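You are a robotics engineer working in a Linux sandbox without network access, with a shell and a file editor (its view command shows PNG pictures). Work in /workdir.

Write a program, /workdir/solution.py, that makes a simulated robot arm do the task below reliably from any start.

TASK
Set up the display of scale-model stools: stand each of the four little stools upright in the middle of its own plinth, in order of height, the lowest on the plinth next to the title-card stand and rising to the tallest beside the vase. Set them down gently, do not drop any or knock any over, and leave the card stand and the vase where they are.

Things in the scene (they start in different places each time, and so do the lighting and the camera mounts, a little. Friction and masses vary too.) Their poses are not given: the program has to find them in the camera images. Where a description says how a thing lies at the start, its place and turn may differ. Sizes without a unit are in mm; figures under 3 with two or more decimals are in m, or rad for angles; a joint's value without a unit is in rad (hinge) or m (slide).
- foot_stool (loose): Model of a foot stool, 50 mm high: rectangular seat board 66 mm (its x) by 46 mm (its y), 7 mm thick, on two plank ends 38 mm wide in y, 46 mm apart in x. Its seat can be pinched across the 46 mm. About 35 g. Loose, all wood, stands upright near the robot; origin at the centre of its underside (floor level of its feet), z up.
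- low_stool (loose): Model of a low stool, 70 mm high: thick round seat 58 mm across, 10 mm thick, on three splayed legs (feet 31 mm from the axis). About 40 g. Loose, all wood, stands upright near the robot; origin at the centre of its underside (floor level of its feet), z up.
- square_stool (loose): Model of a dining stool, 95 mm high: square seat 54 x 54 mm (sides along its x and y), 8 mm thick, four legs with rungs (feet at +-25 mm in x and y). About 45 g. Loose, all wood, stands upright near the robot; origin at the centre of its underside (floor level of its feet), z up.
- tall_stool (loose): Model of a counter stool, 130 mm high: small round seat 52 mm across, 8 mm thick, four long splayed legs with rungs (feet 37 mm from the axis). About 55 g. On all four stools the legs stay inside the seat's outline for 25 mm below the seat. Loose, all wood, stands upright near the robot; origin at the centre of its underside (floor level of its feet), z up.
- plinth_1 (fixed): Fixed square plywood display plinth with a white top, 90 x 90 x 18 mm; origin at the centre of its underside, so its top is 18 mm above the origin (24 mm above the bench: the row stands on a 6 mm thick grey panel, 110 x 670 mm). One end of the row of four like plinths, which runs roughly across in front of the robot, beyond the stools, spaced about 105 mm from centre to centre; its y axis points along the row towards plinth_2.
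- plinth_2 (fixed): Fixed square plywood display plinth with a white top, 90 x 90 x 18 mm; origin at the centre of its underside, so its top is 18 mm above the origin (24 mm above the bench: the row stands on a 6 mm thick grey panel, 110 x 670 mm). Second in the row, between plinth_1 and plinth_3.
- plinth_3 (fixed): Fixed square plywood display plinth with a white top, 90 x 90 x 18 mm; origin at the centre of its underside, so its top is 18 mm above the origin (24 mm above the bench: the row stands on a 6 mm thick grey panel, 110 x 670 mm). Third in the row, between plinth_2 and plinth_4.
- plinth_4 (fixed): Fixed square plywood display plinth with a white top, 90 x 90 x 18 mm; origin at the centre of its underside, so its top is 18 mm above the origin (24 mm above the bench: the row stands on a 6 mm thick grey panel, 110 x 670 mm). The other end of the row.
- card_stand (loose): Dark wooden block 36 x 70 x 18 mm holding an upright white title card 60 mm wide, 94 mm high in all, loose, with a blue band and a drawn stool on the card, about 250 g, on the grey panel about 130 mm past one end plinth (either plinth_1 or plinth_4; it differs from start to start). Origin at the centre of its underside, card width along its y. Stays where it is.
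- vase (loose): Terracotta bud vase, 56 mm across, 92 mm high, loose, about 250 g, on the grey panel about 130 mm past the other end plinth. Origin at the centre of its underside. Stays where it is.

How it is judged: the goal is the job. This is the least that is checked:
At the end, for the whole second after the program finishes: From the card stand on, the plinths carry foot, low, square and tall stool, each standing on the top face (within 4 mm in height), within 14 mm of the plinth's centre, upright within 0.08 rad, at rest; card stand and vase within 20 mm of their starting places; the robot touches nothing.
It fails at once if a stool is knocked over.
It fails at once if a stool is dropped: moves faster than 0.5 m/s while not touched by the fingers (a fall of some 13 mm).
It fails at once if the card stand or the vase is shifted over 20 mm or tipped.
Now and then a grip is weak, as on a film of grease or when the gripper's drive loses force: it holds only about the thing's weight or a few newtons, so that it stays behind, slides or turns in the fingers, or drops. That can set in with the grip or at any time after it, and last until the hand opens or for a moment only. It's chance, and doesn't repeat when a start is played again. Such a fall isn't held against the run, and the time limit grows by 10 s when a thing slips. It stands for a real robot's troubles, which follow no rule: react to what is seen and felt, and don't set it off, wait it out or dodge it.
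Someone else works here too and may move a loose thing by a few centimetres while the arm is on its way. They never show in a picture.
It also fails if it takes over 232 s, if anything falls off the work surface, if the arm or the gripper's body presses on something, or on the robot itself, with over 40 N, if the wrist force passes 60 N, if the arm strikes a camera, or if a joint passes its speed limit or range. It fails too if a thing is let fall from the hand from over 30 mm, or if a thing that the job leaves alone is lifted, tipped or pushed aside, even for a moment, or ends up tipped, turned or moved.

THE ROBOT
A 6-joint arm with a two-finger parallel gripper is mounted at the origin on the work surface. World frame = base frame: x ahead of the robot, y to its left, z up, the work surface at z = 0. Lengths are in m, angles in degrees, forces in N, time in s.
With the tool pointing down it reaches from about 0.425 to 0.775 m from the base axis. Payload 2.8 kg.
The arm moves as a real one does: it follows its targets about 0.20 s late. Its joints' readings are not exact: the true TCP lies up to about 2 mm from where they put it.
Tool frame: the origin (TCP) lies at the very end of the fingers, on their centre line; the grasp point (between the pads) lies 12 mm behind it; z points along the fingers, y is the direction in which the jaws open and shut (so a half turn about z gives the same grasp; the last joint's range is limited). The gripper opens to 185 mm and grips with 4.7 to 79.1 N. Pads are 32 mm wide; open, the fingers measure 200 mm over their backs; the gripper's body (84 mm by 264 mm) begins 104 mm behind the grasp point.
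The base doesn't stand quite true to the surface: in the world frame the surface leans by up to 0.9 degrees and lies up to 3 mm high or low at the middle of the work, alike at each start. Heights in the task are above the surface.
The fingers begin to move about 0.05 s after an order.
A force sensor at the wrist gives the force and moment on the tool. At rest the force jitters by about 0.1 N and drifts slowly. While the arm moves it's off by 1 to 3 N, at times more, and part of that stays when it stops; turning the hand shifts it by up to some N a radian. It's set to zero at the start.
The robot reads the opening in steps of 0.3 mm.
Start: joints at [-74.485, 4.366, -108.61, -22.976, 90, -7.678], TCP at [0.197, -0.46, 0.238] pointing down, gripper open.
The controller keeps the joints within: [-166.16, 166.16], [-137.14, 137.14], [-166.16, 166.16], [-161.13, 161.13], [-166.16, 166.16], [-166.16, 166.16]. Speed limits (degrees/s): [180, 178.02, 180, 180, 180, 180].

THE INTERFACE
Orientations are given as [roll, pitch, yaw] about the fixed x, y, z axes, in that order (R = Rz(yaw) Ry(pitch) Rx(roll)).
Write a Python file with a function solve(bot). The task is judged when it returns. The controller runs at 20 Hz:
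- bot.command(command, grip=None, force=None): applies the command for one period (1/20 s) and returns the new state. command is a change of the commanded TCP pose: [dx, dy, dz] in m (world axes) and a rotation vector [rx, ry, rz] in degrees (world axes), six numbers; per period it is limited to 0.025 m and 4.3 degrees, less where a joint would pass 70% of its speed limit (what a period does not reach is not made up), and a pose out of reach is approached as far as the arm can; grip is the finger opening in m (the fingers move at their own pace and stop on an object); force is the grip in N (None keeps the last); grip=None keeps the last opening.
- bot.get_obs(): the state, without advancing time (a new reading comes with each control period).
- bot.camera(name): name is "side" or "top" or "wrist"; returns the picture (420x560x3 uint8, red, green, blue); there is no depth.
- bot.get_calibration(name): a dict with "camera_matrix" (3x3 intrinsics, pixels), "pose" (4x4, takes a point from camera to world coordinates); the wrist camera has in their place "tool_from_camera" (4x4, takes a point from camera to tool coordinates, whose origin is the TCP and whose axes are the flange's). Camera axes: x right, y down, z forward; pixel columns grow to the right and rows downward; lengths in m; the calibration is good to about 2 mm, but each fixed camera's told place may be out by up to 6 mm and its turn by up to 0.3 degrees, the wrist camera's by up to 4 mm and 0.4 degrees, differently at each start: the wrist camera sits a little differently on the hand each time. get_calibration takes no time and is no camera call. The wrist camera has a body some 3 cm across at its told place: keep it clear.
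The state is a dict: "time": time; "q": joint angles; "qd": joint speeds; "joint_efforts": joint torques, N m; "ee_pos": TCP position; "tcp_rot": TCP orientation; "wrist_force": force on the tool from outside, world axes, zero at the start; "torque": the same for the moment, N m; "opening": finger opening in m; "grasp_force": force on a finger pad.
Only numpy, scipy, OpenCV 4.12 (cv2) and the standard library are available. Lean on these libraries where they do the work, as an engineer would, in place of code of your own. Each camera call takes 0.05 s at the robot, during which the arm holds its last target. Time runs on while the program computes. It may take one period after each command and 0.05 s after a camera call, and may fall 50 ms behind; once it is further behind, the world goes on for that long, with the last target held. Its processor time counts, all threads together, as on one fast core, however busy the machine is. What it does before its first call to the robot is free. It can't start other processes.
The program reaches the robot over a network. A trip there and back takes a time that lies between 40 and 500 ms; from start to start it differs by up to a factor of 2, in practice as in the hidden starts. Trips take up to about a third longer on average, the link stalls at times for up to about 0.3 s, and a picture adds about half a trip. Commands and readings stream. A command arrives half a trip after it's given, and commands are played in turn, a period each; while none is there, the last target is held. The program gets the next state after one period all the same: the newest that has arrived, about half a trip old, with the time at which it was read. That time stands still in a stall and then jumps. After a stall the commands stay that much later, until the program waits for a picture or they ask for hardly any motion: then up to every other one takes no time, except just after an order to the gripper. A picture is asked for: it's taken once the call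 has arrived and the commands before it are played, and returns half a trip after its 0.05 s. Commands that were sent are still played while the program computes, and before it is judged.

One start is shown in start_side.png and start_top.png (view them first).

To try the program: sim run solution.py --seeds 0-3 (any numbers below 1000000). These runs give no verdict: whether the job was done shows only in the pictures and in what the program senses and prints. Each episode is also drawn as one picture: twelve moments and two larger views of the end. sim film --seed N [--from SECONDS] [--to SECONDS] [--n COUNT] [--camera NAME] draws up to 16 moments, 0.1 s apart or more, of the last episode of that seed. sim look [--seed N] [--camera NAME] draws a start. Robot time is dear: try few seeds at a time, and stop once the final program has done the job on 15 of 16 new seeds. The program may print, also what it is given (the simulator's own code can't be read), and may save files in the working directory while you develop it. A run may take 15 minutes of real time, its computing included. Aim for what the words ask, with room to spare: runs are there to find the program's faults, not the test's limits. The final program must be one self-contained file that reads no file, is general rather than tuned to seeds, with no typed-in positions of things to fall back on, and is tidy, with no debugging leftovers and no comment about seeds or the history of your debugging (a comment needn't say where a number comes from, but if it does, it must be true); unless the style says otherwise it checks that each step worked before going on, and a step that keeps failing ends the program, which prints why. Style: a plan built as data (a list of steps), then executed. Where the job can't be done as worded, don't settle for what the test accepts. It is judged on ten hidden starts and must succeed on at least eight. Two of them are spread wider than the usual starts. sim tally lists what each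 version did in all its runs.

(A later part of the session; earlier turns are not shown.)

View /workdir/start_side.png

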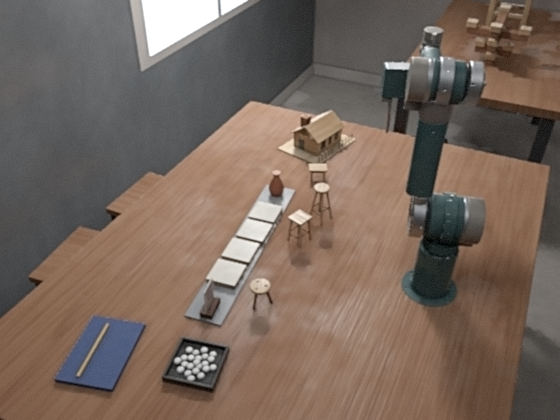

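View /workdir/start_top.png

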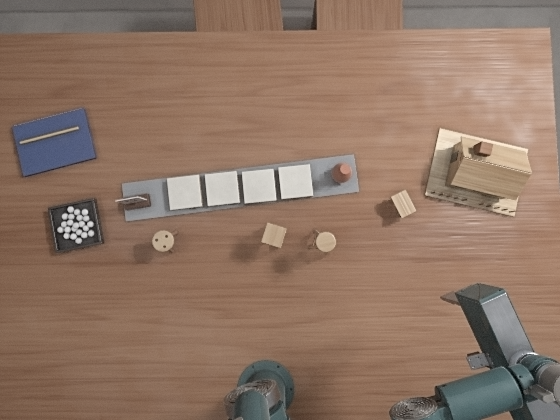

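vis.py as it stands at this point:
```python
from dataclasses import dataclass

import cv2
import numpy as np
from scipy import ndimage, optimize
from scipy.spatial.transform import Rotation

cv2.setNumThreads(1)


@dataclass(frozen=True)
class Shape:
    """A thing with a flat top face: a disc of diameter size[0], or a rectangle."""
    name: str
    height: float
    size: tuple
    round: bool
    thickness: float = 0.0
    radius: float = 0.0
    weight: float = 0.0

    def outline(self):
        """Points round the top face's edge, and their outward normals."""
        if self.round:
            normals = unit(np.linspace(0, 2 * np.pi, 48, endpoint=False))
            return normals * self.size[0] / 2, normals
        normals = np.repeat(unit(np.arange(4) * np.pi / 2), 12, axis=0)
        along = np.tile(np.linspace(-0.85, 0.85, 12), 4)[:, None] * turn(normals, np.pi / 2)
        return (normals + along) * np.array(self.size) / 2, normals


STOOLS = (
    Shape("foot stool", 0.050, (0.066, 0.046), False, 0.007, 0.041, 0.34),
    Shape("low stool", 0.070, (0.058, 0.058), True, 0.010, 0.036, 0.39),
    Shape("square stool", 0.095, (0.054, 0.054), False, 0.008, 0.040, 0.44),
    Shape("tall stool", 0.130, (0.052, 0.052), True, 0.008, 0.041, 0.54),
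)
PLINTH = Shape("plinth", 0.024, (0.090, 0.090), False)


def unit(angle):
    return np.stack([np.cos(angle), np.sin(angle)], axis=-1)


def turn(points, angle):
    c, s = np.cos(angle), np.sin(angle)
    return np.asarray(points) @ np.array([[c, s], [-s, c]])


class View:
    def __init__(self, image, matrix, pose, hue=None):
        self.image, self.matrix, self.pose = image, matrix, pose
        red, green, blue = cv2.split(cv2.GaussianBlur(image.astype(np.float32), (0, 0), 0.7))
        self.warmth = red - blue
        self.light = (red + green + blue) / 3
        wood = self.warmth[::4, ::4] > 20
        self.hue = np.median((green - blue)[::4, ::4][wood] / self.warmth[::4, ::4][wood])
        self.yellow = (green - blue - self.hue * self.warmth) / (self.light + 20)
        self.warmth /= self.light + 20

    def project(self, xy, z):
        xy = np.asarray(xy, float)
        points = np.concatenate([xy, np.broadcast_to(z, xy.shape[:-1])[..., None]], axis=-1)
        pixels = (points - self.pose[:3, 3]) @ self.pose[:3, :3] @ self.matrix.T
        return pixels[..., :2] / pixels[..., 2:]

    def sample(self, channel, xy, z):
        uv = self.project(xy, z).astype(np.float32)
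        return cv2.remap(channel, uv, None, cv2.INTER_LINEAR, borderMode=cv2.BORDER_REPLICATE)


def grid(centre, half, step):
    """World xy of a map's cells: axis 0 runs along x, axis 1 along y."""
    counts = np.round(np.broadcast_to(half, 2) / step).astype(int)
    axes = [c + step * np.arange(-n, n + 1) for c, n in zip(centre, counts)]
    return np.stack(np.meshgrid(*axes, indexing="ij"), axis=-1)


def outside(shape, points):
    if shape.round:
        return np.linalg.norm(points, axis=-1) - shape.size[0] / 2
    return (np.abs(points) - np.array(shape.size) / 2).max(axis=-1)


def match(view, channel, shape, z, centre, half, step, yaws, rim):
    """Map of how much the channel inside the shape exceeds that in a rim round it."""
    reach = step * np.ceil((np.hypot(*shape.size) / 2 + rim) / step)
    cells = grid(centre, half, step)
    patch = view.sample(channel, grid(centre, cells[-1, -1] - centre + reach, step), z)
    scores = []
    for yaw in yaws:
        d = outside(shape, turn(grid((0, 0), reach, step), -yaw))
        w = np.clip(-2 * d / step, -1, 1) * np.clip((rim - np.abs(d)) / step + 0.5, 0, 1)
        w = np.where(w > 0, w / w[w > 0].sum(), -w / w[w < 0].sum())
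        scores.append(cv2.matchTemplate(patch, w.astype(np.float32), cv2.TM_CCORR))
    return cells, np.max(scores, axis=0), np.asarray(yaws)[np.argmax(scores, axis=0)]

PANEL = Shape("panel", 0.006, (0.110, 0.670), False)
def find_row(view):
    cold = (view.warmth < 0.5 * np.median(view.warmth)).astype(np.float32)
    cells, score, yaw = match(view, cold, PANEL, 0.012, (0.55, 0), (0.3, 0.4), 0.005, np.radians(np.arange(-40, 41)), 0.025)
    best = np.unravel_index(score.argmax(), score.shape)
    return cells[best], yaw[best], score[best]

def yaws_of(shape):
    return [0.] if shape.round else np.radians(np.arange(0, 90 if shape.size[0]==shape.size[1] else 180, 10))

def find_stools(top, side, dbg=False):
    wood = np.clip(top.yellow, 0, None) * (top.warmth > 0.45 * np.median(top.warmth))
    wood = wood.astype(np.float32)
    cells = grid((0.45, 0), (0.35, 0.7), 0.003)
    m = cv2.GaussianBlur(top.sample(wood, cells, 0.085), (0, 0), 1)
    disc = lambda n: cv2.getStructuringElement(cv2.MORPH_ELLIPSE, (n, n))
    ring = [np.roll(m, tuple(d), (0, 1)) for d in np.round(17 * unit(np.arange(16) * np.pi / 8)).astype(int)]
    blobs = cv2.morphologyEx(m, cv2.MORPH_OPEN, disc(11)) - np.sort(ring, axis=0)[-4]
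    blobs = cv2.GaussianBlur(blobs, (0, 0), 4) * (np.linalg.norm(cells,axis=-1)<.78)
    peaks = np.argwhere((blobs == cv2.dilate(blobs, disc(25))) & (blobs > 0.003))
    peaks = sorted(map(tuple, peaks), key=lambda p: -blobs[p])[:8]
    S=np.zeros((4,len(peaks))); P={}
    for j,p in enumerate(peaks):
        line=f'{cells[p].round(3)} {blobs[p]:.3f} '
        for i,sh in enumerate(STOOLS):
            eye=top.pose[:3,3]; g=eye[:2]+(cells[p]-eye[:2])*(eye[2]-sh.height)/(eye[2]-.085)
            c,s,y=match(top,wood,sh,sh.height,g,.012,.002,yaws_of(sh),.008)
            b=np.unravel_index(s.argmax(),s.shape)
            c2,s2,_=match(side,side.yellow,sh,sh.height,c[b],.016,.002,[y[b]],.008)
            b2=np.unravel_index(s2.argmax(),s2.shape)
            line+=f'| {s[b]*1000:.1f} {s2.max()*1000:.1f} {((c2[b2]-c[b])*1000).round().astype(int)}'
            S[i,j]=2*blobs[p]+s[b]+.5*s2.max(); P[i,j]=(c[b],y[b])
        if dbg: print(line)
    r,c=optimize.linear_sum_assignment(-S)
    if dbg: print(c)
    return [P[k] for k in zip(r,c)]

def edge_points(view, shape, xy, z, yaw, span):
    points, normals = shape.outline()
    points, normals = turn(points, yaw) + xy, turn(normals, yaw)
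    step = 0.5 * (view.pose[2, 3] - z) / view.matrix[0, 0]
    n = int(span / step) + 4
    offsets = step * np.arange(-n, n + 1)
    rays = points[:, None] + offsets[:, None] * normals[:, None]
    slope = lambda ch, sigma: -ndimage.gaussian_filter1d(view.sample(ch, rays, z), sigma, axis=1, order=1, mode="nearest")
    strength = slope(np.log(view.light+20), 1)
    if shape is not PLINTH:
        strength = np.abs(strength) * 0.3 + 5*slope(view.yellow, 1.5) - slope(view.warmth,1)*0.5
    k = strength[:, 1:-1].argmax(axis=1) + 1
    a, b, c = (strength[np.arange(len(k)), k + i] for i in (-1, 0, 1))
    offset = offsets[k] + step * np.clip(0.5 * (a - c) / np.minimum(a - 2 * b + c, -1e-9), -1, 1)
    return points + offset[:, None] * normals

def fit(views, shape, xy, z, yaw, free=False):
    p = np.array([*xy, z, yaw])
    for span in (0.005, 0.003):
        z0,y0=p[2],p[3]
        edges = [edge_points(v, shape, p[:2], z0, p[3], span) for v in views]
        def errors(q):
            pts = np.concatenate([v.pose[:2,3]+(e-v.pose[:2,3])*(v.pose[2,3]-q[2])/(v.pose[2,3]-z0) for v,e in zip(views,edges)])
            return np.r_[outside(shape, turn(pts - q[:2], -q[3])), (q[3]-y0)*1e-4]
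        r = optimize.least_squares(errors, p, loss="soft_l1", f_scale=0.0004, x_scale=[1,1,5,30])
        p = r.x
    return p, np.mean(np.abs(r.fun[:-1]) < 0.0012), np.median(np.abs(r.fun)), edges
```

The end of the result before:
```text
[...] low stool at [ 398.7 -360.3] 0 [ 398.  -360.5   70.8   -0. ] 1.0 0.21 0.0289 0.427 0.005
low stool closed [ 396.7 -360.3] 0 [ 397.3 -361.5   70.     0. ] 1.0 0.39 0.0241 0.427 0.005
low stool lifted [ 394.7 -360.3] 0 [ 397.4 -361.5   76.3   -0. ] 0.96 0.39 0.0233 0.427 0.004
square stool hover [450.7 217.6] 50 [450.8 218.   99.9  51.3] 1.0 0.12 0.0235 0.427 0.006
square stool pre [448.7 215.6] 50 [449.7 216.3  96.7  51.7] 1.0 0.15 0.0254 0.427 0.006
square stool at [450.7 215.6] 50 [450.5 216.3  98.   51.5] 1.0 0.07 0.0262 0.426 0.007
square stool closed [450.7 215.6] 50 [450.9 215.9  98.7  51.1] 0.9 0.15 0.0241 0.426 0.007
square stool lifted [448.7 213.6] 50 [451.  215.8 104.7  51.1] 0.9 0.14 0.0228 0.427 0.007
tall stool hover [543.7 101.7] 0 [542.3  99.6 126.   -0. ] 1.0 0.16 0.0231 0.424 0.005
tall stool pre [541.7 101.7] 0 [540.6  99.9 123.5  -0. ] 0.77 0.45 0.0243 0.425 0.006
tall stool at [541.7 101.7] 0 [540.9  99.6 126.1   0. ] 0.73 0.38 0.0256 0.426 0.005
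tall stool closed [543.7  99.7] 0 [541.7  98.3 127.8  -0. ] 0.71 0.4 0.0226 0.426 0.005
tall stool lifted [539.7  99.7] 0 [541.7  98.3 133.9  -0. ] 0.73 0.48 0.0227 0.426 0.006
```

```bash
cd /workdir; cat > solution.py <<'E'
"""Stand four model stools on their plinths, rising in height from the card stand to the vase.

The top camera gives a rough layout; the wrist camera then identifies and measures each
seat and plinth by fitting its known outline. The job is a list of Steps, run by execute().
Each step checks its own result and raises StepFailed if it did not work.
Lengths are in m, angles in rad, forces in N and times in s.
"""
import functools
import itertools
from collections import Counter
from dataclasses import dataclass
from typing import Callable, NamedTuple

import cv2
import numpy as np
from scipy import ndimage, optimize
from scipy.spatial.transform import Rotation

cv2.setNumThreads(1)

PERIOD = 0.05
REACH = (0.41, 0.775)
WRIST_RANGE = np.radians(150)   # hand's yaw either side of the arm's direction
TRAVEL_Z = 0.195                # fingertips clear the tall stool on its plinth
TRAVEL_SPEED, CARRY_SPEED, NEAR_SPEED, TOUCH_SPEED = 0.35, 0.13, 0.07, 0.002
TURN_SPEED = np.radians(80)
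GRIP_FORCE = 12.0
CONTACT_FORCE = 1.2
JAW_GAP = 0.018                 # between each pad and the seat on the way down
RELEASE_GAP = 0.012
LOAD_RADIUS = 0.044             # a held stool with the fingers round it
CARRY_CLEARANCE = 0.010         # a carried stool's feet above the plinth tops
LEVEL_DOUBT = 0.006             # how far a surface may be from its expected height
SLIP_LIMIT = 0.005
CENTRE_TOLERANCE = 0.007
PLINTH_PITCH = 0.105
ORNAMENT_OFFSET = 1.5 * PLINTH_PITCH + 0.130
WRIST_CLEAR_ROWS = 305          # the gripper's body fills the wrist picture below this row
MAX_FAILURES = 4


class StepFailed(Exception):
    """A step did not have the intended result."""


# ---------------------------------------------------------------- geometry

def unit(angle):
    return np.stack([np.cos(angle), np.sin(angle)], axis=-1)


def turn(points, angle):
    c, s = np.cos(angle), np.sin(angle)
    return np.asarray(points) @ np.array([[c, s], [-s, c]])


def length(vectors):
    return np.linalg.norm(vectors, axis=-1)


def bearing(xy):
    return np.arctan2(xy[1], xy[0])


def wrap(angle, period=2 * np.pi):
    return (angle + period / 2) % period - period / 2


def within_reach(xy):
    return xy * np.clip(length(xy), *REACH) / length(xy)


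def grid(centre, half, step):
    """The xy of a map's cells: axis 0 runs along x, axis 1 along y."""
    counts = np.round(np.broadcast_to(half, 2) / step).astype(int)
    axes = [c + step * np.arange(-n, n + 1) for c, n in zip(centre, counts)]
    return np.stack(np.meshgrid(*axes, indexing="ij"), axis=-1)


def segment_distance(point, a, b):
    share = np.sum((point - a) * (b - a), axis=-1) / (length(b - a) ** 2 + 1e-12)
    return length(a + np.clip(share, 0, 1)[..., None] * (b - a) - point)


@dataclass(frozen=True)
class Shape:
    """A thing with a level top face that is a disc or a rectangle."""
    name: str
    height: float
    size: tuple
    round: bool = False
    radius: float = 0.0       # of a circle round the whole thing
    grip_depth: float = 0.0   # fingertips below the top face

    def outline(self):
        """Points along the edge of the top face, and their outward normals."""
        if self.round:
            normals = unit(np.linspace(0, 2 * np.pi, 48, endpoint=False))
            return normals * self.size[0] / 2, normals
        normals = np.repeat(unit(np.arange(4) * np.pi / 2), 12, axis=0)
        along = np.tile(np.linspace(-0.85, 0.85, 12), 4)[:, None] * turn(normals, np.pi / 2)
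        return (normals + along) * np.array(self.size) / 2, normals

    def outside(self, points):
        """How far points, given in the shape's frame, lie outside its outline."""
        if self.round:
            return length(points) - self.size[0] / 2
        return (np.abs(points) - np.array(self.size) / 2).max(axis=-1)

    def distinct_yaws(self):
        span = 10 if self.round else 90 if self.size[0] == self.size[1] else 180
        return np.radians(np.arange(0, span, 10))


STOOLS = (
    Shape("foot stool", 0.050, (0.066, 0.046), radius=0.041, grip_depth=0.019),
    Shape("low stool", 0.070, (0.058, 0.058), round=True, radius=0.036, grip_depth=0.023),
    Shape("square stool", 0.095, (0.054, 0.054), radius=0.040, grip_depth=0.022),
    Shape("tall stool", 0.130, (0.052, 0.052), round=True, radius=0.041, grip_depth=0.022),
)
PLINTH = Shape("plinth", 0.024, (0.090, 0.090))
PANEL = Shape("panel", 0.006, (0.110, 0.670))
ORNAMENT = Shape("card stand or vase", 0.100, (0.056, 0.056), round=True, radius=0.045)
GRIPPER_BODY = Shape("gripper body", 0.116, (0.084, 0.264))   # height: above the fingertips


class Face(NamedTuple):
    """A measured top face; quality is the share of its outline that the picture bears out."""
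    xy: np.ndarray
    z: float
    yaw: float
    quality: float


# ---------------------------------------------------------------- vision

class View:
    """A picture, its camera, and colour channels that depend little on shade and glare."""

    def __init__(self, image, matrix, pose, clear_rows=None):
        self.matrix, self.rotation, self.eye = matrix, pose[:3, :3], pose[:3, 3]
        smooth = cv2.GaussianBlur(image[:clear_rows].astype(np.float32), (0, 0), 0.7)
        red, green, blue = cv2.split(smooth)
        level = (red + green + blue) / 3 + 20
        warmth, greenness = (red - blue) / level, (green - blue) / level
        bench = warmth[::4, ::4] >= np.median(warmth[::4, ::4])
        bench_warmth = float(np.median(warmth[::4, ::4][bench]))
        bench_hue = float(np.median(greenness[::4, ::4][bench] / (warmth[::4, ::4][bench] + 1e-6)))
        self.light = np.log(level)
        self.warmth = warmth / bench_warmth            # bench about 1, grey and white about 0
        self.yellow = greenness - bench_hue * warmth   # bench 0, pale wood above, terracotta below
        self.pale_wood = np.maximum(self.yellow, 0) * np.clip((self.warmth - 0.25) / 0.2, 0, 1)

    def project(self, xy, z):
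        points = np.concatenate([xy, np.full(xy.shape[:-1] + (1,), z)], axis=-1)
        pixels = (points - self.eye) @ self.rotation @ self.matrix.T
        return (pixels[..., :2] / pixels[..., 2:]).astype(np.float32)

    def shows(self, xy, z):
        pixels = self.project(xy, z)
        return np.all((pixels >= 0) & (pixels < self.light.shape[::-1]), axis=-1)

    def sample(self, channel, cells, z):
        """The channel's values at a map of points on the level z."""
        return cv2.remap(channel, self.project(cells, z), None, cv2.INTER_LINEAR,
                         borderMode=cv2.BORDER_REPLICATE)

    def slide(self, xy, z, new_z):
        """Move points along their lines of sight to another level."""
        return self.eye[:2] + (xy - self.eye[:2]) * (self.eye[2] - new_z) / (self.eye[2] - z)


def disc(cells):
    return cv2.getStructuringElement(cv2.MORPH_ELLIPSE, (cells, cells))


def peaks(score, spacing, floor):
    """Indices of a map's local maxima above the floor, highest first."""
    found = np.argwhere((score == cv2.dilate(score, disc(spacing))) & (score > floor))
    return sorted(map(tuple, found), key=lambda index: -score[index])


def match(view, channel, shape, z, centre, half, yaws, step=0.002, floor=0.0):
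    """Places (xy, yaw), best first, where the channel is higher in the shape than round it."""
    rim = 4 * step
    cells = grid(centre, half, step)
    stencil = grid((0, 0), np.hypot(*shape.size) / 2 + rim, step)
    patch = view.sample(channel, grid(centre, cells[-1, -1] - centre + stencil[-1, -1], step), z)
    scores = []
    for yaw in yaws:
        gap = shape.outside(turn(stencil, -yaw))
        weight = np.clip(-2 * gap / step, -1, 1) * np.clip((rim - np.abs(gap)) / step + 0.5, 0, 1)
        weight /= np.where(weight > 0, weight[weight > 0].sum(), -weight[weight < 0].sum())
        scores.append(cv2.matchTemplate(patch, weight.astype(np.float32), cv2.TM_CCORR))
    best = np.argmax(scores, axis=0)
    return [(cells[i], yaws[best[i]]) for i in peaks(np.max(scores, axis=0), 9, floor)]


def edge_points(view, shape, face, span):
    """The strongest edge within span of each visible point of the face's outline."""
    points, normals = shape.outline()
    points, normals = turn(points, face.yaw) + face.xy, turn(normals, face.yaw)
    step = 0.5 * (view.eye[2] - face.z) / view.matrix[0, 0]
    count = int(span / step) + 4
    offsets = step * np.arange(-count, count + 1)
    rays = points[:, None] + offsets[:, None] * normals[:, None]

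    def fall(channel, sigma=1.0):
        profiles = view.sample(channel, rays, face.z)
        return -ndimage.gaussian_filter1d(profiles, sigma, axis=1, order=1, mode="nearest")

    strength = fall(view.light)
    if shape in STOOLS:
        strength = (np.abs(strength) + 0.6 * np.abs(fall(view.warmth))
                    + 16 * fall(view.pale_wood, 1.5))
    best = strength[:, 1:-1].argmax(axis=1) + 1
    before, at, after = (strength[np.arange(len(best)), best + i] for i in (-1, 0, 1))
    fraction = np.clip(0.5 * (before - after) / np.minimum(before - 2 * at + after, -1e-9), -1, 1)
    edges = points + (offsets[best] + step * fraction)[:, None] * normals
    return edges[view.shows(points, face.z)]


def fit_face(view, shape, xy, z, yaw):
    """Fit the shape's outline to edges near a guess. Its height follows from its apparent size."""
    def errors(p, edges, start):
        gaps = shape.outside(turn(view.slide(edges, start.z, p[2]) - p[:2], -p[3]))
        return np.r_[gaps, 1e-2 * (p[2] - z), 1e-4 * (p[3] - yaw)]

    face = Face(xy, z, yaw, 0.0)
    tolerance = max(0.0015, 0.7 * (view.eye[2] - z) / view.matrix[0, 0])
    for span in (0.004, 0.002):
        fit = optimize.least_squares(
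            errors, [*face.xy, face.z, face.yaw], args=(edge_points(view, shape, face, span), face),
            loss="soft_l1", f_scale=0.0004, x_scale=[1, 1, 5, 30], max_nfev=25)
        quality = np.sum(np.abs(fit.fun[:-2]) < tolerance) / len(shape.outline()[0])
        face = Face(fit.x[:2], np.clip(fit.x[2], z - 0.06, z + 0.06), fit.x[3], quality)
    return face


def find_seat(view, shape, xy, z, half, z_doubt=0.014, min_quality=0.65):
    """The stool's seat within half of xy and z_doubt of z, or None."""
    guesses = match(view, view.pale_wood, shape, z, xy, half, shape.distinct_yaws(), floor=0.006)
    faces = [fit_face(view, shape, guess, z, yaw) for guess, yaw in guesses[:2]]
    faces = [f for f in faces if f.quality >= min_quality and abs(f.z - z) < z_doubt]
    return max(faces, key=lambda f: f.quality, default=None)


def find_panel(top):
    """The panel's centre and yaw: it is the long patch with none of the bench's warmth."""
    cold = (top.warmth < 0.45).astype(np.float32)
    found = match(top, cold, PANEL, PANEL.height, np.array([np.mean(REACH), 0]), (0.25, 0.4),
                  np.radians(np.arange(-40, 41)), step=0.006, floor=0.6)
    if not found:
        raise StepFailed("the row of plinths is not in the top picture")
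    return found[0]


def redness(view, xy):
    """How strongly terracotta the reddest vase-sized patch near xy is."""
    patch = view.sample(-view.yellow * np.clip(view.warmth, 0, None), grid(xy, 0.05, 0.003), 0.05)
    return cv2.blur(patch, (13, 13)).max()


def seat_candidates(top):
    """Places within reach, likeliest first, with a free-standing seat-sized patch of pale wood."""
    cells = grid((REACH[1] / 2, 0), (REACH[1] / 2, REACH[1]), 0.003)
    level = np.mean([shape.height for shape in STOOLS])
    wood = cv2.GaussianBlur(top.sample(top.pale_wood, cells, level), (0, 0), 1)
    shifts = np.round(17 * unit(np.arange(16) * np.pi / 8)).astype(int)
    surround = np.sort([np.roll(wood, tuple(shift), (0, 1)) for shift in shifts], axis=0)[-4]
    score = cv2.GaussianBlur(cv2.morphologyEx(wood, cv2.MORPH_OPEN, disc(11)) - surround, (0, 0), 4)
    places = [cells[i] for i in peaks(score, 25, 0.003)]
    return [xy for xy in places if REACH[0] - 0.08 < length(xy) < REACH[1]]


def bulky_things(top):
    """Points covered by anything that is wider than a stool and not coloured like the bench."""
    cells = grid((REACH[1] / 2, 0), (REACH[1] / 2, REACH[1]), 0.01)
    foreign = ((top.warmth < 0.4) | (top.pale_wood > 0.012)).astype(np.uint8)
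    mask = cv2.morphologyEx(top.sample(foreign, cells, 0.02), cv2.MORPH_CLOSE, disc(3))
    return cells[cv2.morphologyEx(mask, cv2.MORPH_OPEN, disc(9)) > 0]


def triangulate(sightings, count):
    """Points seen from several hand poses, and the error in the wrist camera's told place.

    Each sighting is (point number, view, face, the tool's rotation matrix).
    """
    def errors(p):
        points, shift = p[:-2].reshape(count, 3), p[-2:]
        misses = [view.slide(face.xy, face.z, points[i, 2]) + tool[:2, :2] @ shift - points[i, :2]
                  for i, view, face, tool in sightings]
        return np.r_[np.ravel(misses), 0.1 * shift, 0.02 * (points[:, 2] - PLINTH.height)]

    rough = optimize.least_squares(errors, np.zeros(3 * count + 2))
    fit = optimize.least_squares(errors, rough.x, loss="soft_l1", f_scale=0.0005)
    return fit.x[:-2].reshape(count, 3), fit.x[-2:]


# ---------------------------------------------------------------- the arm

class Arm:
    """Smooth moves with the hand pointing down, the gripper, and the cameras."""

    def __init__(self, bot):
        self.bot = bot
        self.state = bot.get_obs()
        self.target = np.array(self.state["ee_pos"])
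        self.attitude = self.tool_rotation()
        self.yaw = np.radians(self.state["tcp_rot"][2])
        self.home = self.target[:2].copy(), self.yaw
        self.camera_mount = np.array(bot.get_calibration("wrist")["tool_from_camera"])

    def tool_rotation(self):
        return Rotation.from_euler("xyz", self.state["tcp_rot"], degrees=True)

    def tick(self, shift=(0, 0, 0), spin=(0, 0, 0), grip=None):
        self.state = self.bot.command(np.r_[shift, np.degrees(spin)], grip=grip,
                                      force=None if grip is None else GRIP_FORCE)
        self.target = self.target + shift
        self.attitude = Rotation.from_rotvec(spin) * self.attitude
        self.yaw += spin[2]
        return self.state

    def wait(self, seconds):
        return [self.tick() for _ in range(round(seconds / PERIOD))]

    def move(self, xy=None, z=None, yaw=None, speed=TRAVEL_SPEED, watch=None):
        """Go in a straight line, easing in and out; watch is called after every period."""
        goal = np.r_[self.target[:2] if xy is None else xy, self.target[2] if z is None else z]
        shift = goal - self.target
        spin = (Rotation.from_euler("xyz", [np.pi, 0, self.yaw]) * self.attitude.inv()).as_rotvec()
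        spin[2] = 0 if yaw is None else yaw - self.yaw
        seconds = max(1.5 * length(shift) / speed, 1.5 * length(spin) / TURN_SPEED,
                      np.sqrt(6 * length(shift)), 0.3)
        share = np.linspace(0, 1, int(np.ceil(seconds / PERIOD)) + 1)
        for part in np.diff(3 * share ** 2 - 2 * share ** 3):
            self.tick(part * shift, part * spin)
            if watch:
                watch()

    def travel(self, xy, yaw):
        """Rise clear of everything, then go over xy."""
        if self.target[2] < TRAVEL_Z - 0.002:
            self.move(z=TRAVEL_Z)
        xy, here = within_reach(xy), self.target[:2]
        if segment_distance(np.zeros(2), here, xy) < REACH[0] - 0.03:
            halfway = unit((bearing(here) + bearing(xy)) / 2) * (length(here) + length(xy)) / 2
            self.move(halfway, TRAVEL_Z, (self.yaw + yaw) / 2)
        self.move(xy, TRAVEL_Z, yaw)

    def ease_jaws(self, opening, done):
        """Move the fingers slowly; return whether done(state) came true soon after."""
        start = self.state["opening"]
        for width in np.linspace(start, opening, int(abs(opening - start) / 0.003) + 2)[1:]:
            self.tick(grip=width)
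        return any(done(self.tick()) for _ in range(round(2.0 / PERIOD)))

    def look(self):
        """A wrist picture, taken at rest."""
        self.wait(0.4)
        image = self.bot.camera("wrist")
        self.state = self.bot.get_obs()
        tool = np.eye(4)
        tool[:3, :3], tool[:3, 3] = self.tool_rotation().as_matrix(), self.state["ee_pos"]
        matrix = self.bot.get_calibration("wrist")["camera_matrix"]
        return View(image, matrix, tool @ self.camera_mount, WRIST_CLEAR_ROWS)

    def look_from_top(self):
        calibration = self.bot.get_calibration("top")
        return View(self.bot.camera("top"), calibration["camera_matrix"], calibration["pose"])

    def feel_down(self, lowest):
        """Creep down until the load meets a surface, and ease off. False if none was felt."""
        rest = self.wait(0.3)
        baseline = np.median([state["wrist_force"][2] for state in rest])
        reading_offset = self.state["ee_pos"][2] - self.target[2]
        while self.target[2] > lowest:
            if self.tick((0, 0, -TOUCH_SPEED * PERIOD))["wrist_force"][2] < baseline + CONTACT_FORCE:
                continue
            overshoot = self.state["ee_pos"][2] - reading_offset - self.target[2]
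            self.tick((0, 0, np.clip(overshoot, 0, 0.003)))
            # Commands already under way press on, so a true contact grows; sensor noise does not.
            if max(state["wrist_force"][2] for state in self.wait(0.7)) > baseline + 2 * CONTACT_FORCE:
                return True
            baseline += CONTACT_FORCE / 2
        return False


# ---------------------------------------------------------------- what is known of the scene

@dataclass(eq=False)
class Stool:
    shape: Shape
    xy: np.ndarray = None
    yaw: float = 0.0
    base: float = 0.0          # level of the surface it stands on
    goal: np.ndarray = None    # centre of its plinth


class Grip(NamedTuple):
    cost: float
    yaw: float
    width: float


class Scene:
    def __init__(self):
        self.stools = [Stool(shape) for shape in STOOLS]
        self.row_centre, self.row_yaw = None, 0.0
        self.rising = 1                      # +1 if the vase is at the row's +y end, else -1
        self.bench_line = np.zeros(2)        # the bench's slope and level along the row
        self.candidates, self.bulky = [], None

    def from_row(self, points):
        return self.row_centre + turn(points, self.row_yaw)

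    def to_row(self, xy):
        return turn(xy - self.row_centre, -self.row_yaw)

    def bench_level(self, xy):
        return np.polyval(self.bench_line, self.to_row(xy)[1])

    def plinth_level(self, xy):
        return self.bench_level(xy) + PLINTH.height

    def levels_near(self, xy, half):
        """The surfaces that a stool within half of xy can stand on."""
        gap = PANEL.outside(self.to_row(xy))
        return [self.bench_level(xy)] * int(gap > -half) + [self.plinth_level(xy)] * int(gap < half)

    def obstacles(self, stool, placed=()):
        """(xy, shape) of all that stands about, supposing the placed stools are on their plinths."""
        others = [(s.goal if s in placed else s.xy, s.shape) for s in self.stools if s is not stool]
        return others + [(self.from_row([0, end * ORNAMENT_OFFSET]), ORNAMENT) for end in (-1, 1)]

    def sight(self, view, stool, half, near=None):
        """Update the stool's place from a wrist view; return whether it was seen standing."""
        near = stool.xy if near is None else near
        for base in self.levels_near(near, half):
            z = base + stool.shape.height
            seat = find_seat(view, stool.shape, near, z, half) if view.shows(near, z) else None
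            if seat and base in self.levels_near(seat.xy, 0.02) + [base]:
                stool.xy, stool.yaw, stool.base = view.slide(seat.xy, seat.z, z), seat.yaw, base
                return True
        return False

    def best_grip(self, stool, placed=()):
        """The way to pinch the seat that leaves most room round the fingers and the body."""
        shape, ahead = stool.shape, bearing(stool.xy)
        if shape.round:
            options = [(ahead + a, shape.size[1]) for a in np.radians(np.arange(-90, 91, 15))]
        else:
            options = [(ahead + wrap(stool.yaw + k * np.pi / 2 - ahead, np.pi), shape.size[1 - k])
                       for k in (0, 1)]
        body_level = shape.height - shape.grip_depth + GRIPPER_BODY.height
        off_panel = PANEL.outside(self.to_row(self.bulky)) > 0.03

        def rate(yaw, width):
            fingers = Shape("fingers", 0.0, (0.032, width + 2 * JAW_GAP + 0.026))
            cost = 0.03 * abs(yaw - ahead) + 10 * (width - shape.size[1])
            for xy, other in self.obstacles(stool, placed):
                local = turn(xy - stool.xy, -yaw)
                cost += 600 * max(0.03 + other.radius - fingers.outside(local), 0) ** 2
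                if other.height > body_level - 0.025 and GRIPPER_BODY.outside(local) < other.radius:
                    cost += 0.3
            local = turn(self.bulky - stool.xy, -yaw)
            cost += 0.1 * np.any(fingers.outside(local) < 0.005)
            cost += 0.3 * np.any(GRIPPER_BODY.outside(local[off_panel]) < -0.01)
            return Grip(cost, yaw, width)

        return min(rate(*option) for option in options)

    def low_route(self, stool, placed=()):
        """(cost, waypoints) of a way over the bench to the panel's edge, from where the stool
        can go straight onto its plinth. There are no waypoints if every way is blocked."""
        start, goal = stool.xy, stool.goal
        edge = -(PANEL.size[0] / 2 + LOAD_RADIUS + 0.005)
        gates = self.from_row(grid((edge, self.to_row(goal)[1]), (0, 0.18), 0.015))
        vias = self.from_row(grid((edge - 0.12, 0), (0.12, 0.39), 0.03)).reshape(-1, 2)
        vias = np.vstack([start, vias])[:, None]

        def leg(a, b):
            cost = length(b - a) + 0.05 * (length(b - a) > 0)
            blocked = segment_distance(np.zeros(2), a, b) < min(REACH[0], length(start) - 0.001)
            for xy, other in self.obstacles(stool, placed):
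                touching = other.radius + LOAD_RADIUS
                least = min(touching + 0.015, length(xy - start) - 0.001, length(xy - goal) - 0.001)
                distance = segment_distance(xy, a, b)
                blocked = blocked | (distance < least)
                cost = cost + 5 * np.maximum(touching + 0.04 - distance, 0)
            return np.where(blocked, np.inf, cost)

        costs = leg(start, vias) + leg(vias, gates) + leg(gates, goal) + 4 * length(goal - gates)
        via, gate = np.unravel_index(costs.argmin(), costs.shape)
        if np.isinf(costs[via, gate]):
            return 10.0, []
        return costs[via, gate], ([vias[via, 0]] if via else []) + [gates[0, gate]]

    def best_order(self):
        """The order of moving the stools in which they are least in each other's way."""
        @functools.cache
        def cost(stool, placed):
            return self.best_grip(stool, placed).cost + self.low_route(stool, placed)[0]

        return min(itertools.permutations(self.stools),
                   key=lambda order: sum(cost(s, frozenset(order[:i])) for i, s in enumerate(order)))


# ---------------------------------------------------------------- the actions

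class Job:
    def __init__(self, bot):
        self.arm, self.scene = Arm(bot), Scene()
        self.grip = None         # the grip in use
        self.gripped = None      # the seat's place in the tool frame when the fingers shut
        self.hang = 0.0          # the held stool's feet below the fingertips at that time
        self.slip = np.zeros(3)  # the seat's movement in the tool frame since

    def view_layout(self):
        """Find the row, the vase's end of it and likely stools, with the arm out of the picture."""
        arm, scene = self.arm, self.scene
        if length(arm.target[:2] - arm.home[0]) > 0.01:
            arm.travel(*arm.home)
        top = arm.look_from_top()
        scene.row_centre, scene.row_yaw = find_panel(top)
        red = {end: redness(top, scene.from_row([0, end * ORNAMENT_OFFSET])) for end in (-1, 1)}
        scene.rising = max(red, key=red.get)
        if red[scene.rising] < 1.5 * red[-scene.rising]:
            raise StepFailed("cannot tell the vase from the card stand")
        scene.candidates, scene.bulky = seat_candidates(top), bulky_things(top)

    def identify(self, *stools):
        """Look closely at the candidates until each of these stools is recognised."""
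        scene, missing = self.scene, list(stools)
        known = [s.xy for s in scene.stools if s not in stools]
        places = [xy for xy in scene.candidates if all(length(xy - k) > 0.045 for k in known)]
        for xy in sorted(places[:len(stools)], key=bearing) + places[len(stools):len(stools) + 2]:
            self.arm.travel(xy, bearing(xy))
            view = self.arm.look()
            missing = [s for s in missing if not scene.sight(view, s, 0.07, near=xy)]
            if not missing:
                return
        raise StepFailed("no upright " + " or ".join(s.shape.name for s in missing) + " is to be seen")

    def measure_plinths(self):
        """Triangulate the plinths. Turning the hand between pictures shows where its camera sits."""
        arm, scene = self.arm, self.scene
        guesses = [scene.from_row([0, (i - 1.5) * PLINTH_PITCH]) for i in range(len(STOOLS))]
        sightings = []
        for across, along, twist in ((-0.07, 0.15, 0), (-0.07, -0.15, 0),
                                     (-0.04, -0.12, 1.3), (-0.04, 0.12, -1.3)):
            arm.travel(scene.from_row([across, along]), scene.row_yaw + twist)
            view = arm.look()
            for i, guess in enumerate(guesses):
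                for xy, yaw in match(view, view.light, PLINTH, PLINTH.height, guess, 0.03,
                                     [scene.row_yaw])[:1]:
                    face = fit_face(view, PLINTH, xy, PLINTH.height, yaw)
                    if face.quality > 0.85 and abs(face.z - PLINTH.height) < 0.025:
                        sightings.append((i, view, face, arm.tool_rotation().as_matrix()))
        seen = Counter(sighting[0] for sighting in sightings)
        if len(seen) < len(guesses) or len(sightings) < len(guesses) + 3:
            raise StepFailed("the plinths were not seen clearly")
        tops, camera_shift = triangulate(sightings, len(guesses))
        arm.camera_mount[:2, 3] += camera_shift
        scene.row_centre = tops[:, :2].mean(axis=0)
        scene.bench_line = np.polyfit(scene.to_row(tops[:, :2])[:, 1], tops[:, 2] - PLINTH.height, 1,
                                      w=[seen[i] - 0.9 for i in range(len(tops))])
        for stool, top in zip(scene.stools, tops[::scene.rising]):
            stool.goal = top[:2]

    def locate(self, stool):
        """Go over the stool and see where it and its neighbours stand now."""
        arm, scene = self.arm, self.scene
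        arm.tick(grip=0.15)
        arm.travel(stool.xy, scene.best_grip(stool).yaw)
        view = arm.look()
        if scene.sight(view, stool, 0.09):
            self.sight_others(view, stool)
        else:
            self.view_layout()
            self.identify(stool)

    def sight_others(self, view, stool):
        for other in self.scene.stools:
            if other is not stool:
                self.scene.sight(view, other, 0.06)

    def straddle(self, stool):
        """Bring the open fingers down either side of the seat, checking on the way."""
        arm, scene = self.arm, self.scene
        self.grip = scene.best_grip(stool)
        yaw, seat_level = self.grip.yaw, stool.base + stool.shape.height
        arm.tick(grip=self.grip.width + 2 * JAW_GAP)
        if length(stool.xy - arm.target[:2]) > 0.01 or abs(yaw - arm.yaw) > 0.1:
            arm.travel(stool.xy, yaw)
        for z, speed, tolerance in ((seat_level + 0.015, TRAVEL_SPEED, 0.010),
                                    (seat_level - stool.shape.grip_depth, NEAR_SPEED, 0.005)):
            arm.move(stool.xy, z, yaw, speed)
            seen = scene.sight(arm.look(), stool, 0.05)
            if not seen or length(stool.xy - arm.state["ee_pos"][:2]) > tolerance:
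                raise StepFailed("the seat is not in line with the fingers")
            if not stool.shape.round:
                yaw += wrap(stool.yaw - yaw, np.pi / 2)

    def seat_in_hand(self, stool, view):
        """The seat's place in the tool frame, or None if it is not seen between the fingers."""
        tcp = self.arm.state["ee_pos"]
        seat = find_seat(view, stool.shape, tcp[:2], tcp[2] + stool.shape.grip_depth, 0.02,
                         z_doubt=0.035, min_quality=0.5)
        return seat and self.arm.tool_rotation().inv().apply(np.r_[seat.xy, seat.z] - tcp)

    def jaws_on_seat(self):
        return abs(self.arm.state["opening"] - self.grip.width) < 0.005

    def pinch(self, stool):
        arm = self.arm
        arm.ease_jaws(self.grip.width - 0.012, lambda state: state["grasp_force"] > GRIP_FORCE / 2)
        seat = self.seat_in_hand(stool, arm.look())
        if seat is None or not self.jaws_on_seat():
            raise StepFailed("the fingers did not shut on the seat")
        self.gripped, self.hang, self.slip = seat, arm.target[2] - stool.base, np.zeros(3)

    def track_load(self, stool):
        """Follow the held stool's place for as long as the fingers feel it."""
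        if not self.jaws_on_seat():
            raise StepFailed("it slipped out of the fingers")
        stool.xy = self.arm.state["ee_pos"][:2]

    def convey(self, stool, speed=CARRY_SPEED, **goal):
        self.arm.move(speed=speed, watch=lambda: self.track_load(stool), **goal)

    def measure_slip(self, stool):
        view = self.arm.look()
        self.track_load(stool)
        seat = self.seat_in_hand(stool, view)
        if seat is None:
            raise StepFailed("the seat is not seen level in the fingers")
        self.slip = seat - self.gripped
        self.sight_others(view, stool)

    def check_hold(self, stool):
        self.measure_slip(stool)
        if length(self.slip) > SLIP_LIMIT or self.arm.state["grasp_force"] < GRIP_FORCE / 2:
            raise StepFailed("it is slipping in the fingers")

    def carry_level(self, stool):
        return self.scene.plinth_level(stool.goal) + CARRY_CLEARANCE + self.hang

    def lift(self, stool):
        self.convey(stool, NEAR_SPEED, z=self.carry_level(stool))
        self.check_hold(stool)

    def over_goal(self, stool, yaw):
        """Where the hand, at this yaw, holds the stool over the middle of its plinth."""
        return stool.goal - (self.gripped + self.slip)[0] * unit(yaw)

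    def carry(self, stool):
        """Take the stool over its plinth, squared up with it, and low unless the way is blocked."""
        arm, scene = self.arm, self.scene
        yaw = arm.yaw
        if not stool.shape.round:
            yaw += wrap(scene.row_yaw - yaw, np.pi / 2)
        if abs(yaw - bearing(stool.goal)) > WRIST_RANGE:
            yaw -= np.sign(yaw) * np.pi / 2
        if length(stool.xy - stool.goal) > PLINTH_PITCH / 2:
            _, waypoints = scene.low_route(stool)
            for xy in waypoints:
                self.convey(stool, xy=xy, yaw=yaw)
            if waypoints:
                self.check_hold(stool)
            else:
                self.convey(stool, z=self.carry_level(stool) + STOOLS[-1].height + 0.01)
        self.convey(stool, xy=self.over_goal(stool, yaw), yaw=yaw)
        if arm.target[2] > self.carry_level(stool) + 0.001:
            self.measure_slip(stool)
            self.convey(stool, z=self.carry_level(stool) + max(self.slip[2], 0))

    def lower_onto(self, level):
        """Lower the held stool until it stands; return whether it was felt to."""
        expected = level + self.hang
        return self.arm.feel_down(expected - LEVEL_DOUBT)

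    def set_down(self, stool):
        self.measure_slip(stool)
        if not self.lower_onto(self.scene.plinth_level(stool.goal)):
            # A weak grip passes on too little force to feel, but the seat rides up in the fingers.
            sag = self.slip[2]
            self.measure_slip(stool)
            if self.slip[2] > sag - 0.002:
                raise StepFailed("it did not meet the plinth")

    def release(self, stool):
        arm, opening = self.arm, self.grip.width + 2 * RELEASE_GAP
        self.gripped = None
        if not arm.ease_jaws(opening, lambda state: state["opening"] > opening - RELEASE_GAP):
            raise StepFailed("the fingers did not open")
        arm.move(z=arm.target[2] + stool.shape.grip_depth + 0.02, speed=NEAR_SPEED)

    def check_placed(self, *stools):
        view = self.arm.look()
        for stool in stools:
            if not self.scene.sight(view, stool, 0.05, near=stool.goal):
                raise StepFailed("it is not seen standing on its plinth")
            if length(stool.xy - stool.goal) > CENTRE_TOLERANCE:
                raise StepFailed("it stands off the middle of its plinth")

    def misplaced(self):
        """Look over the display and return the stools that are not where they belong."""
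        scene, wrong = self.scene, []
        pairs = scene.stools[:2], scene.stools[2:]
        for a, b in sorted(pairs, key=lambda pair: length(pair[0].goal - self.arm.target[:2])):
            self.arm.travel((a.goal + b.goal) / 2 - 0.07 * unit(scene.row_yaw), scene.row_yaw)
            view = self.arm.look()
            wrong += [s for s in (a, b) if not scene.sight(view, s, 0.05, near=s.goal)
                      or length(s.xy - s.goal) > CENTRE_TOLERANCE]
        return wrong

    def recover(self, stool):
        """After a failed step: stand the stool down if it is still held, and free the hand."""
        if self.gripped is not None and self.jaws_on_seat():
            level = self.scene.levels_near(stool.xy, 0.01)[-1]
            self.arm.move(z=min(self.arm.target[2], level + self.hang + self.slip[2] + LEVEL_DOUBT),
                          speed=NEAR_SPEED)
            self.arm.wait(0.7)
            self.lower_onto(level)
        if self.grip and self.jaws_on_seat():
            self.release(stool)
        self.gripped = None


# ---------------------------------------------------------------- the plan

class Step(NamedTuple):
    action: Callable
    stools: tuple = ()
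    checkpoint: bool = False   # after a failure the plan resumes at the latest checkpoint

    def __str__(self):
        return f"{self.action.__name__}({', '.join(s.shape.name for s in self.stools)})"


def survey_plan(stools):
    return [Step(Job.view_layout, checkpoint=True),
            Step(Job.identify, tuple(stools)),
            Step(Job.measure_plinths, checkpoint=True)]


def transfer_plan(stools):
    actions = (Job.locate, Job.straddle, Job.pinch, Job.lift, Job.carry,
               Job.set_down, Job.release, Job.check_placed)
    return [Step(action, (stool,), checkpoint=action is Job.locate)
            for stool in stools for action in actions]


def execute(job, plan):
    failures, index = Counter(), 0
    while index < len(plan):
        step = plan[index]
        try:
            step.action(job, *step.stools)
            index += 1
        except StepFailed as failure:
            print(f"{job.arm.state['time']:.1f} s: {step} failed: {failure}")
            if len(step.stools) == 1:
                job.recover(*step.stools)
            failures[index] += 1
            if failures[index] == MAX_FAILURES:
                raise StepFailed(f"{step} failed {MAX_FAILURES} times: {failure}") from failure
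            while not plan[index].checkpoint:
                index -= 1


def solve(bot):
    job = Job(bot)
    try:
        execute(job, survey_plan(job.scene.stools))
        to_move = job.scene.best_order()
        for _ in range(MAX_FAILURES):
            execute(job, transfer_plan(to_move))
            to_move = job.misplaced()
            if not to_move:
                break
        else:
            raise StepFailed("the display keeps failing its final check")
        print("Done; off centre by " + ", ".join(
            f"{1000 * length(s.xy - s.goal):.1f} mm ({s.shape.name})" for s in job.scene.stools))
    except StepFailed as failure:
        print(f"Giving up: {failure}")
        job.arm.move(z=TRAVEL_Z)
E
cat > hooks.py <<'E'

# ---- development hooks
import pickle as _pk, traceback as _tb, os as _os, time as _tm
np.set_printoptions(precision=1,suppress=True,linewidth=200)
_f=open('/workdir/d/run_%d_%d.pkl'%(_tm.time()*1000,_os.getpid()),'wb'); _n=[0]; _tag=['']; _log=[]
def _put(*a): _pk.dump(a,_f); _f.flush()
_vi=View.__init__
def _v(self,image,matrix,pose,clear_rows=None):
    _vi(self,image,matrix,pose,clear_rows); self.n=_n[0]; _n[0]+=1; _put('view',self.n,_tag[0],image,matrix,pose,clear_rows); _put('log',list(_log)); _log.clear()
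View.__init__=_v
_fs=find_seat
def find_seat(view,shape,*a,**k):
    r=_fs(view,shape,*a,**k); _put('seat',view.n,shape.name,a,k,r and tuple(r)); return r
_tr=triangulate
def triangulate(s,c):
    r=_tr(s,c); print('plinths',len(s),(r[0]*1e3).ravel(),'cam',r[1]*1e3); return r
_tk=Arm.tick
def _t(self,*a,**k):
    s=_tk(self,*a,**k); _log.append((_tag[0],s['time'],*self.target,*s['ee_pos'],*s['wrist_force'],s['opening'],s['grasp_force'])); return s
Arm.tick=_t
def _wrap(name):
    f=getattr(Job,name)
    @functools.wraps(f)
    def g(self,*a):
        _tag[0]='%s %s %.0f'%(name,a[0].shape.name[:4] if a else '',self.arm.state['time']); return f(self,*a)
    setattr(Job,name,g)
for _m in 'view_layout identify measure_plinths locate straddle pinch lift carry set_down release check_placed misplaced recover'.split(): _wrap(_m)
_ms=Job.measure_slip; _sl=[]
def _m2(self,s): _ms(self,s); _sl.append(self.slip*1e3)
Job.measure_slip=_m2
_lo=Job.lower_onto
def _l(self,*a):
    r=_lo(self,*a); print(' ',_tag[0],'felt',r,'dz %.1f'%(1e3*(self.arm.target[2]-a[-1]-self.hang)),'gripped',self.gripped*1e3,'slips',*_sl); _sl.clear(); return r
Job.lower_onto=_l
_so=solve
def solve(bot):
    try: _so(bot)
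    except Exception: print(_tb.format_exc()[-900:]); raise
    finally: _put('log',list(_log))
E
cat > go.sh <<'E'
#!/bin/bash
cat solution.py hooks.py $EXTRA > dev.py
for s in "$@"; do sim run dev.py --seeds $s | grep -v -e '^1 run' -e printed:; mv d/run_*.pkl d/r$s.pkl; done
E
chmod +x go.sh
cat > show.py <<'E'
import pickle,sys
from solution import *
def load(s):
    f=open(f'd/r{s}.pkl','rb');V={};S=[];L=[]
    while 1:
        try:a=pickle.load(f)
        except Exception:break
        if a[0]=='view':V[a[1]]=a[2:]
        elif a[0]=='seat':S.append(a[1:])
        else:L+=a[1]
    return V,S,L
SH={s.name:s for s in STOOLS}
if __name__=='__main__':
    V,S,L=load(sys.argv[1])
    if len(sys.argv)<3: print([(i,v[0]) for i,v in V.items()]);sys.exit()
    ims=[]
    for i in eval(sys.argv[2]):
        v=View(*V[i][1:]);im=V[i][1][:330,:,::-1].copy()
        for n,name,a,k,r in S:
            if n==i and r:
                for p in v.project(turn(SH[name].outline()[0],r[2])+r[0],r[1]): cv2.circle(im,(int(round(p[0])),int(round(p[1]))),0,(255,0,0))
        ims.append(cv2.putText(im,f'{i} {V[i][0]}',(5,325),0,.5,(0,255,0)))
    while len(ims)%3: ims.append(ims[0]*0)
    cv2.imwrite('m.png',np.vstack([np.hstack(ims[i:i+3]) for i in range(0,len(ims),3)]))
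E
time ./go.sh 1
```

```text
seed 1: stopped at 140.33 s: the force at the wrist passed 60 N (140.33 s, 1.22 s of it while the program computed)
  peaks (forces smoothed over 0.04 s; joint_speed as a share of its limit): {'wrist_N': 66.87, 'joint_speed': 0.5}
    plinths 11 [659.4 -98.9  20.7 667.4   2.2  25.  675.4 106.4  25.7 686.1 215.7  28.4] cam [1.7 2.8]
      set_down low  38 felt True dz -0.1 gripped [  0.7  -0.  -23.3] slips [-0.9  0.1  1.8] [-0.6 -0.   1. ] [-0.1  0.1  0.1]
      set_down squa 65 felt False dz -6.0 gripped [  2.6  -0.6 -29.1] slips [-0.3  0.   0.5] [-0.9  0.6  2.1] [ 0.5 -0.  -0.9]
    75.8 s: set_down(square stool) failed: it did not meet the plinth
      recover squa 76 felt False dz -6.1 gripped [  2.6  -0.6 -29.1] slips [ 0.5 -0.1 -0.8]
      set_down squa 91 felt True dz -0.0 gripped [  0.8   0.  -22.2] slips [ 0.1 -0.2 -0.1] [-0.1 -0.   0.5]
    111.4 s: locate(foot stool) failed: no upright foot stool is to be seen
    119.5 s: locate(foot stool) failed: no upright foot stool is to be seen
    127.6 s: locate(foot stool) failed: no upright foot stool is to be seen
seed 1 drawn, picture: /workdir/pics/film_15_1.png

real	1m15.401s
user	0m0.026s
sys	0m0.017s
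```

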